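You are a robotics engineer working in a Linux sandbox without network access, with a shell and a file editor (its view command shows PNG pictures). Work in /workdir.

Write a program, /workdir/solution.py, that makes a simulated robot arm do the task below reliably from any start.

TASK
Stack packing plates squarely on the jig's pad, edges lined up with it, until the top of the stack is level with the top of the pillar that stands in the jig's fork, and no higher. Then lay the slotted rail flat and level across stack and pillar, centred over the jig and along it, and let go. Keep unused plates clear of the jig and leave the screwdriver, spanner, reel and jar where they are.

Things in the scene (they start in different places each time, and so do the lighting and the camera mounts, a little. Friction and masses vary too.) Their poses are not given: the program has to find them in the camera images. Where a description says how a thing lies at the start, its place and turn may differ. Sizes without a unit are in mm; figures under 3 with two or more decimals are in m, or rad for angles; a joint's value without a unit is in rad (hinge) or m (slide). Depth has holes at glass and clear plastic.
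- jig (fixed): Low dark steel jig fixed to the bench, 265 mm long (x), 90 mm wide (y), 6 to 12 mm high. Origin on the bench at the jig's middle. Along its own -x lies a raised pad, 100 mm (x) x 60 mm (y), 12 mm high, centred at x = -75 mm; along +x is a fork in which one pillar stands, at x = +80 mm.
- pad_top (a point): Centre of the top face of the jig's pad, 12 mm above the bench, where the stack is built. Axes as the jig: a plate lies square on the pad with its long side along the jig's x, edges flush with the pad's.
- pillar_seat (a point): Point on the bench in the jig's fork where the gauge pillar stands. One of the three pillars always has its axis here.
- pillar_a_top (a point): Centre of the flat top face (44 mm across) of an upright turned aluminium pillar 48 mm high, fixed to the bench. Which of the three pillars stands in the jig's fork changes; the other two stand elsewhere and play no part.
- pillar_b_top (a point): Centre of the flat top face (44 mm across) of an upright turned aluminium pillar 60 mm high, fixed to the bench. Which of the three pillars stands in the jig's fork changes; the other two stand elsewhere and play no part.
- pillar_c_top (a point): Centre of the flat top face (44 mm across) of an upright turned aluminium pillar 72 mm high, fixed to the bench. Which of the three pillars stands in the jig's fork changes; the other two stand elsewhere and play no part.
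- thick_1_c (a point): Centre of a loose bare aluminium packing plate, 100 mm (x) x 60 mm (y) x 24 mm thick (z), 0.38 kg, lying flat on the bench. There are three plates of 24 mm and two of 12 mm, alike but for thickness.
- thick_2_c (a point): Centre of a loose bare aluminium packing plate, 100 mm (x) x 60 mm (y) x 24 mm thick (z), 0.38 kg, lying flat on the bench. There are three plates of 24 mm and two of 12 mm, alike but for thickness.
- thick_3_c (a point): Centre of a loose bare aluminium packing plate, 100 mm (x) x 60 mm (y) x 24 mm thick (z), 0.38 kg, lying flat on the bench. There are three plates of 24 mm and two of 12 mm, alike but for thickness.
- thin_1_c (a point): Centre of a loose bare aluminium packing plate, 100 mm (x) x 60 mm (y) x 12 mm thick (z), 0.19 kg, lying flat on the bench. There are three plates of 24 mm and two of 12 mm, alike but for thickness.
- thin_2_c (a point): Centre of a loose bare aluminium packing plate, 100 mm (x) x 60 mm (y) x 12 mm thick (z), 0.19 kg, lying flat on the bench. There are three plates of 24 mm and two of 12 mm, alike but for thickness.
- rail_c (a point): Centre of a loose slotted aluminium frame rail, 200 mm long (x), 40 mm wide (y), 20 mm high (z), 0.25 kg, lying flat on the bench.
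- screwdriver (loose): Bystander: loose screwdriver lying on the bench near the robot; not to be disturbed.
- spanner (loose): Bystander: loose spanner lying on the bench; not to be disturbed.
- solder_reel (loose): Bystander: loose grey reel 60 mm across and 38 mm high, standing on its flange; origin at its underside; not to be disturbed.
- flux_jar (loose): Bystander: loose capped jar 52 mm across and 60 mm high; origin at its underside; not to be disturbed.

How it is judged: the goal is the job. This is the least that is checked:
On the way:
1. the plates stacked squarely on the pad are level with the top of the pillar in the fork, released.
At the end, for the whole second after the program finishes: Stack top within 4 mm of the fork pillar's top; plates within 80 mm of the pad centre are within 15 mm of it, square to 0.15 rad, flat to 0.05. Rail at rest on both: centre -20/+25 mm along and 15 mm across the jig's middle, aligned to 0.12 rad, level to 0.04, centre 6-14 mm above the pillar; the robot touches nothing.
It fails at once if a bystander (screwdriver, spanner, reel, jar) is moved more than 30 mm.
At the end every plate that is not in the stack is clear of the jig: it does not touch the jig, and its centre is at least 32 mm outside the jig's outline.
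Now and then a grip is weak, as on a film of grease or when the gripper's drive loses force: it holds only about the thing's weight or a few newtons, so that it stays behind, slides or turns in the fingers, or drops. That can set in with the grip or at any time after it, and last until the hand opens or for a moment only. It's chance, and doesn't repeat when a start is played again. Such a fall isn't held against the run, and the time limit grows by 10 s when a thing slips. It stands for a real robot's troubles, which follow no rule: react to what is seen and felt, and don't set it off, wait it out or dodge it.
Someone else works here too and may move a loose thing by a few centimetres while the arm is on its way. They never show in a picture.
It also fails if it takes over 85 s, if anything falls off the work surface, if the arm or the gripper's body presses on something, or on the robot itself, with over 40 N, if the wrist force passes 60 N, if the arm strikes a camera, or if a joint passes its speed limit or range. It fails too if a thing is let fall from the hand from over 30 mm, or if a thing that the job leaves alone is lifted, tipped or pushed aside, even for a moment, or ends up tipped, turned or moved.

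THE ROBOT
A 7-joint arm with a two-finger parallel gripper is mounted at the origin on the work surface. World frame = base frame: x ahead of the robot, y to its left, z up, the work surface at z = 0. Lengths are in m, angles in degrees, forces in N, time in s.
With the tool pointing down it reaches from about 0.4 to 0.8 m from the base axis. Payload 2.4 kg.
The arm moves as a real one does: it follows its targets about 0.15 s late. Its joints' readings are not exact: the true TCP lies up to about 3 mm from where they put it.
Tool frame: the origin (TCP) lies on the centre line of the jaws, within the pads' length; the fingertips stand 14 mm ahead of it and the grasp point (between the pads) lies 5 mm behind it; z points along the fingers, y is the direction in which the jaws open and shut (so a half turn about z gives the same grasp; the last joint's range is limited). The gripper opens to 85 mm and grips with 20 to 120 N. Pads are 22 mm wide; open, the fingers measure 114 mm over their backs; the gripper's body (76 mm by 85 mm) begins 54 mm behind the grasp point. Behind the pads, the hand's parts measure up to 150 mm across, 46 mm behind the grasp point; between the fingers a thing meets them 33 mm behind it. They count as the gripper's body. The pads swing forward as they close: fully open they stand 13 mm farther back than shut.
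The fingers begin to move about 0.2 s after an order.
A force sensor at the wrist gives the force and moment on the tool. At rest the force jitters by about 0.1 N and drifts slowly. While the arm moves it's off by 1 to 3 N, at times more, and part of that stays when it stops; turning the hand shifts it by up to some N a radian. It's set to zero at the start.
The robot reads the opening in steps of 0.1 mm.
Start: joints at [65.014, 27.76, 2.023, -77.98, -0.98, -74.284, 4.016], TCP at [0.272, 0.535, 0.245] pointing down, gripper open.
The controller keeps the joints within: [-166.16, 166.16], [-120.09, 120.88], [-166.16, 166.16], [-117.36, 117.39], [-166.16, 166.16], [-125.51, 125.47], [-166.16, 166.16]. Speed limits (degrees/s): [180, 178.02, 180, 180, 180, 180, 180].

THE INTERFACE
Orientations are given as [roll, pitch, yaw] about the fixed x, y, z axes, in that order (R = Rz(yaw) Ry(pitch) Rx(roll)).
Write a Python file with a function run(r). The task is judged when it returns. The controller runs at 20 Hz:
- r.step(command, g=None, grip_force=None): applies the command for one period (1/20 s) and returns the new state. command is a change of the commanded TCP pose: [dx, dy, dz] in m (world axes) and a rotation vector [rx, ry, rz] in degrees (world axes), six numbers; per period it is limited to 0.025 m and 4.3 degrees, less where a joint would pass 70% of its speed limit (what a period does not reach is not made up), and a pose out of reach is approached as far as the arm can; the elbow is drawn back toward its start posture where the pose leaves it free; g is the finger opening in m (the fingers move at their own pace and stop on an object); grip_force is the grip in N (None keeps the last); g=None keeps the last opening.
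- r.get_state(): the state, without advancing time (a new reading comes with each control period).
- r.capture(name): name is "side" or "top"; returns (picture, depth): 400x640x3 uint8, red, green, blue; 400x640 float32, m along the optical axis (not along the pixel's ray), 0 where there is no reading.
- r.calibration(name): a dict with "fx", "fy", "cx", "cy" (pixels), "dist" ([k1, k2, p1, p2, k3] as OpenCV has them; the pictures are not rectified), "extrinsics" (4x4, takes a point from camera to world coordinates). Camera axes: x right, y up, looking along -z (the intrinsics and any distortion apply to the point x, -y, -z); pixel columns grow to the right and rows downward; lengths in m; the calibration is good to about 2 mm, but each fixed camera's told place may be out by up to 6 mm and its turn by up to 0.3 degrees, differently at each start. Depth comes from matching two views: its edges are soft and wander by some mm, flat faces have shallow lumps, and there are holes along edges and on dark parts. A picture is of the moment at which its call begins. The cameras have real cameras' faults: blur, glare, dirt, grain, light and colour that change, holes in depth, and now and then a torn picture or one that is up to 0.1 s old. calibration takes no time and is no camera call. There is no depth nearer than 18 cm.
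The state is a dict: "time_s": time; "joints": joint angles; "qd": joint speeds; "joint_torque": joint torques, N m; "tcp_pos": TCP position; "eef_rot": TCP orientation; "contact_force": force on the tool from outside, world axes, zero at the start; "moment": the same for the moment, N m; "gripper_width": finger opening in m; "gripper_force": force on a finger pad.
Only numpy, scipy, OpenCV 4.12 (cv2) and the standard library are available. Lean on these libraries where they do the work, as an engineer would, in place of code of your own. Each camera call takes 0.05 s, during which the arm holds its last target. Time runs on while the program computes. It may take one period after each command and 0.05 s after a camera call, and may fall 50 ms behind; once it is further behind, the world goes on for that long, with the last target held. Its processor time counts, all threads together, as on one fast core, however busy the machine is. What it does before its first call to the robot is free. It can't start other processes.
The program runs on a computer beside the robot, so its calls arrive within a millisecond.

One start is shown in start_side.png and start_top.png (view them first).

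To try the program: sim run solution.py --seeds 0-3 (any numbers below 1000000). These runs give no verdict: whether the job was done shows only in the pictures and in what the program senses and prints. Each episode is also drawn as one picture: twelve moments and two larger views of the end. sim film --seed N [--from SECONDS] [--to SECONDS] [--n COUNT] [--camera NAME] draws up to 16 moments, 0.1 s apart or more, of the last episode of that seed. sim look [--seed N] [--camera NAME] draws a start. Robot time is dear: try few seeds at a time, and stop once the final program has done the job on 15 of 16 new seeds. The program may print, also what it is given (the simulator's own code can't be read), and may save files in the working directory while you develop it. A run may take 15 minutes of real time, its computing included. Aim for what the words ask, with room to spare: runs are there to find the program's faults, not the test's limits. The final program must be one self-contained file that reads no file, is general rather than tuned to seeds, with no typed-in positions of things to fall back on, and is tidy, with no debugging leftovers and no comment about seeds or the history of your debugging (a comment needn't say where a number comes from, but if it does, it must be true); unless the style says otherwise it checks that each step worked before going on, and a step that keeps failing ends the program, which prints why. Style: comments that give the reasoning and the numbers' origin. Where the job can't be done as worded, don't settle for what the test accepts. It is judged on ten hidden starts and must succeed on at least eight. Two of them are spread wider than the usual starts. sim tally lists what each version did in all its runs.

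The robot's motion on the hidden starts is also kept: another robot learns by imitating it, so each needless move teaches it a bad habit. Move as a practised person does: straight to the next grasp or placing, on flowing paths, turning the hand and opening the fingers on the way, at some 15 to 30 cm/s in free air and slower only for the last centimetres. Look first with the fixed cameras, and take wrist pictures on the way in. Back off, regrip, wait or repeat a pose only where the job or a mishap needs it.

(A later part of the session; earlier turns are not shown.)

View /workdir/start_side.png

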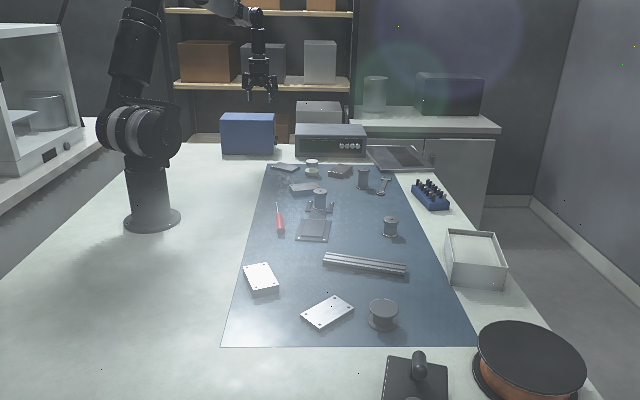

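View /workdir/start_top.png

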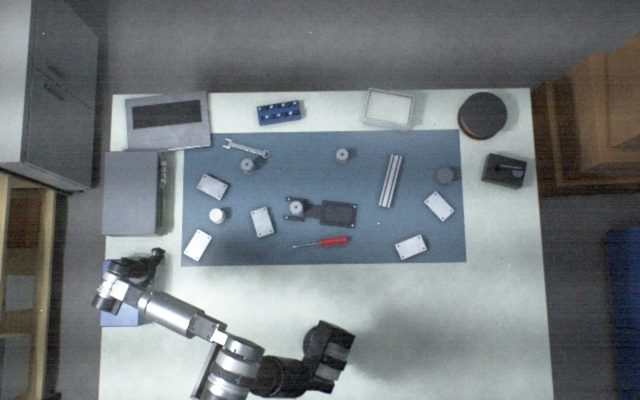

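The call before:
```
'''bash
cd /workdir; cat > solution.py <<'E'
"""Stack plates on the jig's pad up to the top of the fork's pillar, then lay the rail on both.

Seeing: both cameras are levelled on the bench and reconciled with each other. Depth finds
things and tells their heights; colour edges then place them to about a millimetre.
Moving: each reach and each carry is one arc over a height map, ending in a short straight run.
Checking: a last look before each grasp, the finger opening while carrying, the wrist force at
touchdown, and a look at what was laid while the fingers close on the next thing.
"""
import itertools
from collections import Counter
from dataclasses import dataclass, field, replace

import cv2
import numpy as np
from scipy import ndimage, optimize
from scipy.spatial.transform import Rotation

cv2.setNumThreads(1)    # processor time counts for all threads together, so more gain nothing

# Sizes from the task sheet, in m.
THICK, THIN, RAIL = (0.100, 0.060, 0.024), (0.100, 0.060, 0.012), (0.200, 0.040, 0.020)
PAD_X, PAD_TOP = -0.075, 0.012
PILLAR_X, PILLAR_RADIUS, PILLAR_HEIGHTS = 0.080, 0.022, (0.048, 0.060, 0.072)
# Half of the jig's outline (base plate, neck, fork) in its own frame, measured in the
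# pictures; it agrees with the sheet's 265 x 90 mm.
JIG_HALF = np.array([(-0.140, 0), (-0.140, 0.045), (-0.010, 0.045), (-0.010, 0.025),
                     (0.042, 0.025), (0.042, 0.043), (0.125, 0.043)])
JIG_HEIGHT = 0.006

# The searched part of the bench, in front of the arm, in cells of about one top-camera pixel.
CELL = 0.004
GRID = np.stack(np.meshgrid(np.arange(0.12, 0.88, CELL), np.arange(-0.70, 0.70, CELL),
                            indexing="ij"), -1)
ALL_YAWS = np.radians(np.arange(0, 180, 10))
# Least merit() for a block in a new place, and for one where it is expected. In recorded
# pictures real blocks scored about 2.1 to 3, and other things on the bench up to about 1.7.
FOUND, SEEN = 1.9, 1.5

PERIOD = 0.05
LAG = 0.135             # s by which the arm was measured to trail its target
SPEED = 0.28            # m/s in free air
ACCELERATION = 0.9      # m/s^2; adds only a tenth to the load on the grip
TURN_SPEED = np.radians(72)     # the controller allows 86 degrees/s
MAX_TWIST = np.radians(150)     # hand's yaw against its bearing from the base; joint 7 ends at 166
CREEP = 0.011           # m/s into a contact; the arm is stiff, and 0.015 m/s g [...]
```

```text
seed 2: ran (23.0 s, 0.8 s of it while the program computed)
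  peaks (forces smoothed over 0.04 s; joint_speed as a share of its limit): {'wrist_N': 23.47, 'joint_speed': 0.37}; upsets: ['thick_1 was moved 19 mm at 2.5 s']
  printed:
      merits [2.85, 2.73, 2.69, 2.67, 2.61, 2.52, 1.7, 1.64]
    pillar 72 mm; found: thick plate, thick plate, rail, thick plate, thin plate, thin plate
      jig [ 0.44  -0.027  0.   ] 75
        3.27 took thin plate [0.364 0.231 0.012] cost 0.0 
        5.67 touch [0.5 0.5 1.6] [-0.4  0.3  2.9]
        8.88 CHECK thin plate [2.44, 2.44] (array([1.4, 0.1]), np.float64(0.4))
        8.93 track thick plate 2 [1.32, 2.71] (array([16.5, -9.5]), np.float64(0.2))
        9.13 took thick plate [ 0.319 -0.324  0.024] cost 0.0 
       13.68 CHECK thick plate [2.59, 2.59] (array([2.7, 0.1]), np.float64(0.0))
       13.94 took thick plate [0.564 0.178 0.024] cost 0.0 
       18.29 CHECK thick plate [2.68, 2.68] (array([-0.7,  0. ]), np.float64(-0.0))
       18.54 took rail [ 0.561 -0.169  0.02 ] cost 0.0 
       21.59 CHECK rail [2.75, 2.75] (array([1.8, 0.1]), np.float64(0.3))
    done: the stack is level with the pillar and the rail lies across both
    key 210651
seed 3: ran (17.73 s, 0.78 s of it while the program computed)
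  peaks (forces smoothed over 0.04 s; joint_speed as a share of its limit): {'wrist_N': 15.01, 'joint_speed': 0.41}; upsets: ['thick_1 was moved 25 mm at 2.2 s']
  printed:
      merits [2.94, 2.8, 2.73, 2.7, 2.59, 2.44, 1.86, 1.82]
    pillar 48 mm; found: thin plate, thick plate, rail, thin plate, thick plate, thick plate
      jig [0.506 0.005 0.   ] 94
        2.96 took thin plate [0.371 0.343 0.012] cost 0.0 
        7.61 CHECK thin plate [2.49, 2.49] (array([-0.1, -2.5]), np.float64(-0.1))
        7.67 track thick plate 2 [1.24, 2.78] (array([-12.,  21.]), np.float64(0.4))
        7.87 took thick plate [ 0.423 -0.241  0.024] cost 0.0 
       12.47 CHECK thick plate [2.68, 2.71] (array([-2.3, -0.8]), np.float64(-0.0))
       12.72 took rail [ 0.61  -0.365  0.02 ] cost 0.0 
       16.32 CHECK rail [2.52, 2.35] (array([4.2, 0.8]), np.float64(-0.7))
    done: the stack is level with the pillar and the rail lies across both
    key 223681
seed 4: ran (17.01 s, 0.76 s of it while the program computed)
  peaks (forces smoothed over 0.04 s; joint_speed as a share of its limit): {'wrist_N': 16.28, 'joint_speed': 0.45}
  printed:
      merits [2.81, 2.72, 2.64, 2.62, 2.59, 2.29, 1.81, 1.76]
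    pillar 48 mm; found: thin plate, thick plate, thick plate, rail, thick plate, thin plate
      jig [ 0.583 -0.045  0.   ] 75
        2.36 track thin plate 1 [1.83, 1.8] (array([-4.1, -1.6]), np.float64(0.0))
        3.06 took thin plate [0.398 0.386 0.012] cost 0.0 
        8.11 CHECK thin plate [2.68, 2.67] (array([-3.6,  1.2]), np.float64(-0.0))
        8.38 took thick plate [ 0.412 -0.247  0.024] cost 0.0 
       12.28 CHECK thick plate [2.49, 2.45] (array([-0.9,  0.4]), np.float64(-0.5))
       12.53 took rail [ 0.586 -0.246  0.02 ] cost 0.0 
       15.63 CHECK rail [2.22, 2.22] (array([ 0.9, -5.9]), np.float64(0.1))
    done: the stack is level with the pillar and the rail lies across both
    key 200278
seed 5: ran (17.66 s, 0.76 s of it while the program computed)
  peaks (forces smoothed over 0.04 s; joint_speed as a share of its limit): {'wrist_N': 14.29, 'joint_speed': 0.23}
  printed:
      merits [2.81, 2.78, 2.76, 2.69, 2.66, 2.42, 1.79, 1.6]
    pillar 48 mm; found: thin plate, rail, thick plate, thick plate, thin plate, thick plate
      jig [ 0.577 -0.012  0.   ] 79
        3.65 took thick plate [0.461 0.169 0.024] cost 0.0 
        7.75 CHECK thick plate [2.62, 2.61] (array([-0.8,  0.7]), np.float64(0.0))
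        8.03 took thin plate [ 0.376 -0.2    0.012] cost 0.6 (array([ 0.01,  0.  , -0.  ]), 0.08499999999999999)
       12.38 CHECK thin plate [2.34, 2.02] (array([0.3, 0.4]), np.float64(0.9))
       12.62 took rail [ 0.53  -0.406  0.02 ] cost 0.0 
       16.27 CHECK rail [2.25, 2.41] (array([1.8, 0.9]), np.float64(-0.2))
    done: the stack is level with the pillar and the rail lies across both
    key 209175
seed 6: ran (23.46 s, 0.76 s of it while the program computed)
  peaks (forces smoothed over 0.04 s; joint_speed as a share of its limit): {'wrist_N': 12.69, 'joint_speed': 0.48}
  printed:
      merits [2.82, 2.72, 2.62, 2.58, 2.46, 2.46, 1.64, 1.62]
    pillar 72 mm; found: thick plate, thick plate, thick plate, rail, thin plate, thin plate
      jig [ 0.562 -0.097  0.   ] 86
        2.74 track thin plate 1 [1.77, 1.73] (array([ 0.7, -0.9]), np.float64(-1.1))
        3.44 took thin plate [0.439 0.188 0.012] cost 0.0 
        8.59 CHECK thin plate [2.71, 2.71] (array([6.7, 2. ]), np.float64(-0.2))
        8.85 took thick plate [ 0.423 -0.479  0.024] cost 0.0 
       13.25 CHECK thick plate [2.58, 2.57] (array([-0.9,  1.3]), np.float64(0.5))
       13.51 took thick plate [ 0.388 -0.291  0.024] cost 0.0 
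       18.51 CHECK thick plate [2.14, 2.16] (array([-0.6, -0.5]), np.float64(0.9))
       18.76 took rail [ 0.539 -0.359  0.02 ] cost 0.0 
       22.06 CHECK rail [2.17, 2.17] (array([ 1.1, -6.7]), np.float64(0.5))
    done: the stack is level with the pillar and the rail lies across both
    key 236342
seed 7: ran (30.34 s, 0.74 s of it while the program computed)
  peaks (forces smoothed over 0.04 s; joint_speed as a share of its limit): {'wrist_N': 17.42, 'joint_speed': 0.47}
  printed:
      merits [2.84, 2.7, 2.69, 2.64, 2.5, 2.47, 1.99, 1.86]
    pillar 72 mm; found: thick plate, thin plate, thick plate, rail, thin plate, thick plate
      jig [0.518 0.051 0.   ] 80
        2.99 took thin plate [0.329 0.301 0.012] cost 0.0 
        8.14 CHECK thin plate [2.66, 2.67] (array([2.6, 5.4]), np.float64(0.7))
        8.42 took thick plate [ 0.468 -0.185  0.024] cost 0.0 
       13.47 CHECK thick plate [2.78, 2.79] (array([-5.9,  1.9]), np.float64(0.7))
       13.72 took thick plate [0.46  0.301 0.024] cost 0.0 
       18.62 CHECK thick plate [2.63, 2.62] (array([8.7, 1.5]), np.float64(-0.5))
       18.93 CHECK thick plate [2.63, 2.64] (array([8.7, 1.4]), np.float64(-0.7))
    18.5 s: the thick plate lies out of line
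       21.82 took thick plate [ 0.506 -0.014  0.072] cost 0.0 
       25.27 CHECK thick plate [2.45, 2.43] (array([ 1.1, -0.8]), np.float64(1.3))
       25.52 took rail [ 0.651 -0.154  0.02 ] cost 0.0 
       28.98 CHECK rail [2.21, 2.25] (array([-2., -6.]), np.float64(-0.1))
    done: the stack is level with the pillar and the rail lies across both
    key 196018
seed 8: ran (21.54 s, 0.74 s of it while the program computed)
  peaks (forces smoothed over 0.04 s; joint_speed as a share of its limit): {'wrist_N': 18.01, 'joint_speed': 0.3}; upsets: ['thick_1 was moved 16 mm at 7.3 s']
  printed:
      merits [2.76, 2.73, 2.67, 2.65, 2.59, 2.55, 1.83, 1.81]
    pillar 72 mm; found: thin plate, thin plate, thick plate, thick plate, thick plate, rail
      jig [ 0.554 -0.013  0.   ] 101
        3.61 took thick plate [0.469 0.21  0.024] cost 0.0 
        7.86 CHECK thick plate [2.61, 2.58] (array([-2.3,  0.4]), np.float64(-0.1))
        7.86 track thick plate 2 [1.41, 2.52] (array([ 8.9, 13.6]), np.float64(-0.6))
        8.13 took thin plate [ 0.417 -0.174  0.012] cost 0.0 
       12.23 CHECK thin plate [2.73, 2.73] (array([-0.1, -0.4]), np.float64(0.1))
       12.48 took thick plate [ 0.425 -0.33   0.024] cost 0.0 
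       16.68 CHECK thick plate [2.45, 2.44] (array([-0.8, -0.1]), np.float64(0.2))
       16.93 took rail [ 0.667 -0.232  0.02 ] cost 0.0 
       20.18 CHECK rail [2.45, 2.51] (array([2.4, 0.9]), np.float64(-0.3))
    done: the stack is level with the pillar and the rail lies across both
    key 231175
seed 9: ran (16.21 s, 0.71 s of it while the program computed)
  peaks (forces smoothed over 0.04 s; joint_speed as a share of its limit): {'wrist_N': 21.87, 'joint_speed': 0.35}; upsets: ['thick_1 was moved 22 mm at 1.7 s']
  printed:
      merits [2.65, 2.55, 2.53, 2.45, 2.43, 2.3, 1.53, 1.5]
    pillar 48 mm; found: thick plate, thin plate, rail, thin plate, thick plate, thick plate
      jig [ 0.415 -0.093  0.   ] 77
        3.52 took thin plate [0.494 0.185 0.012] cost 0.0 
        7.92 CHECK thin plate [2.48, 2.48] (array([-0.5, -0.1]), np.float64(-0.0))
        7.98 track thick plate 2 [1.81, 2.7] (array([-18.9, -11.5]), np.float64(-0.0))
        8.18 took thick plate [ 0.338 -0.328  0.024] cost 0.0 
       11.73 CHECK thick plate [2.83, 2.83] (array([1.1, 0. ]), np.float64(0.1))
       11.98 took rail [ 0.537 -0.206  0.02 ] cost 0.0 
       14.83 CHECK rail [2.68, 2.66] (array([-0.2, -0.1]), np.float64(0.3))
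    done: the stack is level with the pillar and the rail lies across both
    key 209588
seed 2 drawn, picture: /workdir/pics/film_15_2.png
seed 3 drawn, picture: /workdir/pics/film_15_3.png
seed 4 drawn, picture: /workdir/pics/film_15_4.png
seed 5 drawn, picture: /workdir/pics/film_15_5.png
seed 6 drawn, picture: /workdir/pics/film_15_6.png
seed 7 drawn, picture: /workdir/pics/film_15_7.png
seed 8 drawn, picture: /workdir/pics/film_15_8.png
seed 9 drawn, picture: /workdir/pics/film_15_9.png
8 run
```

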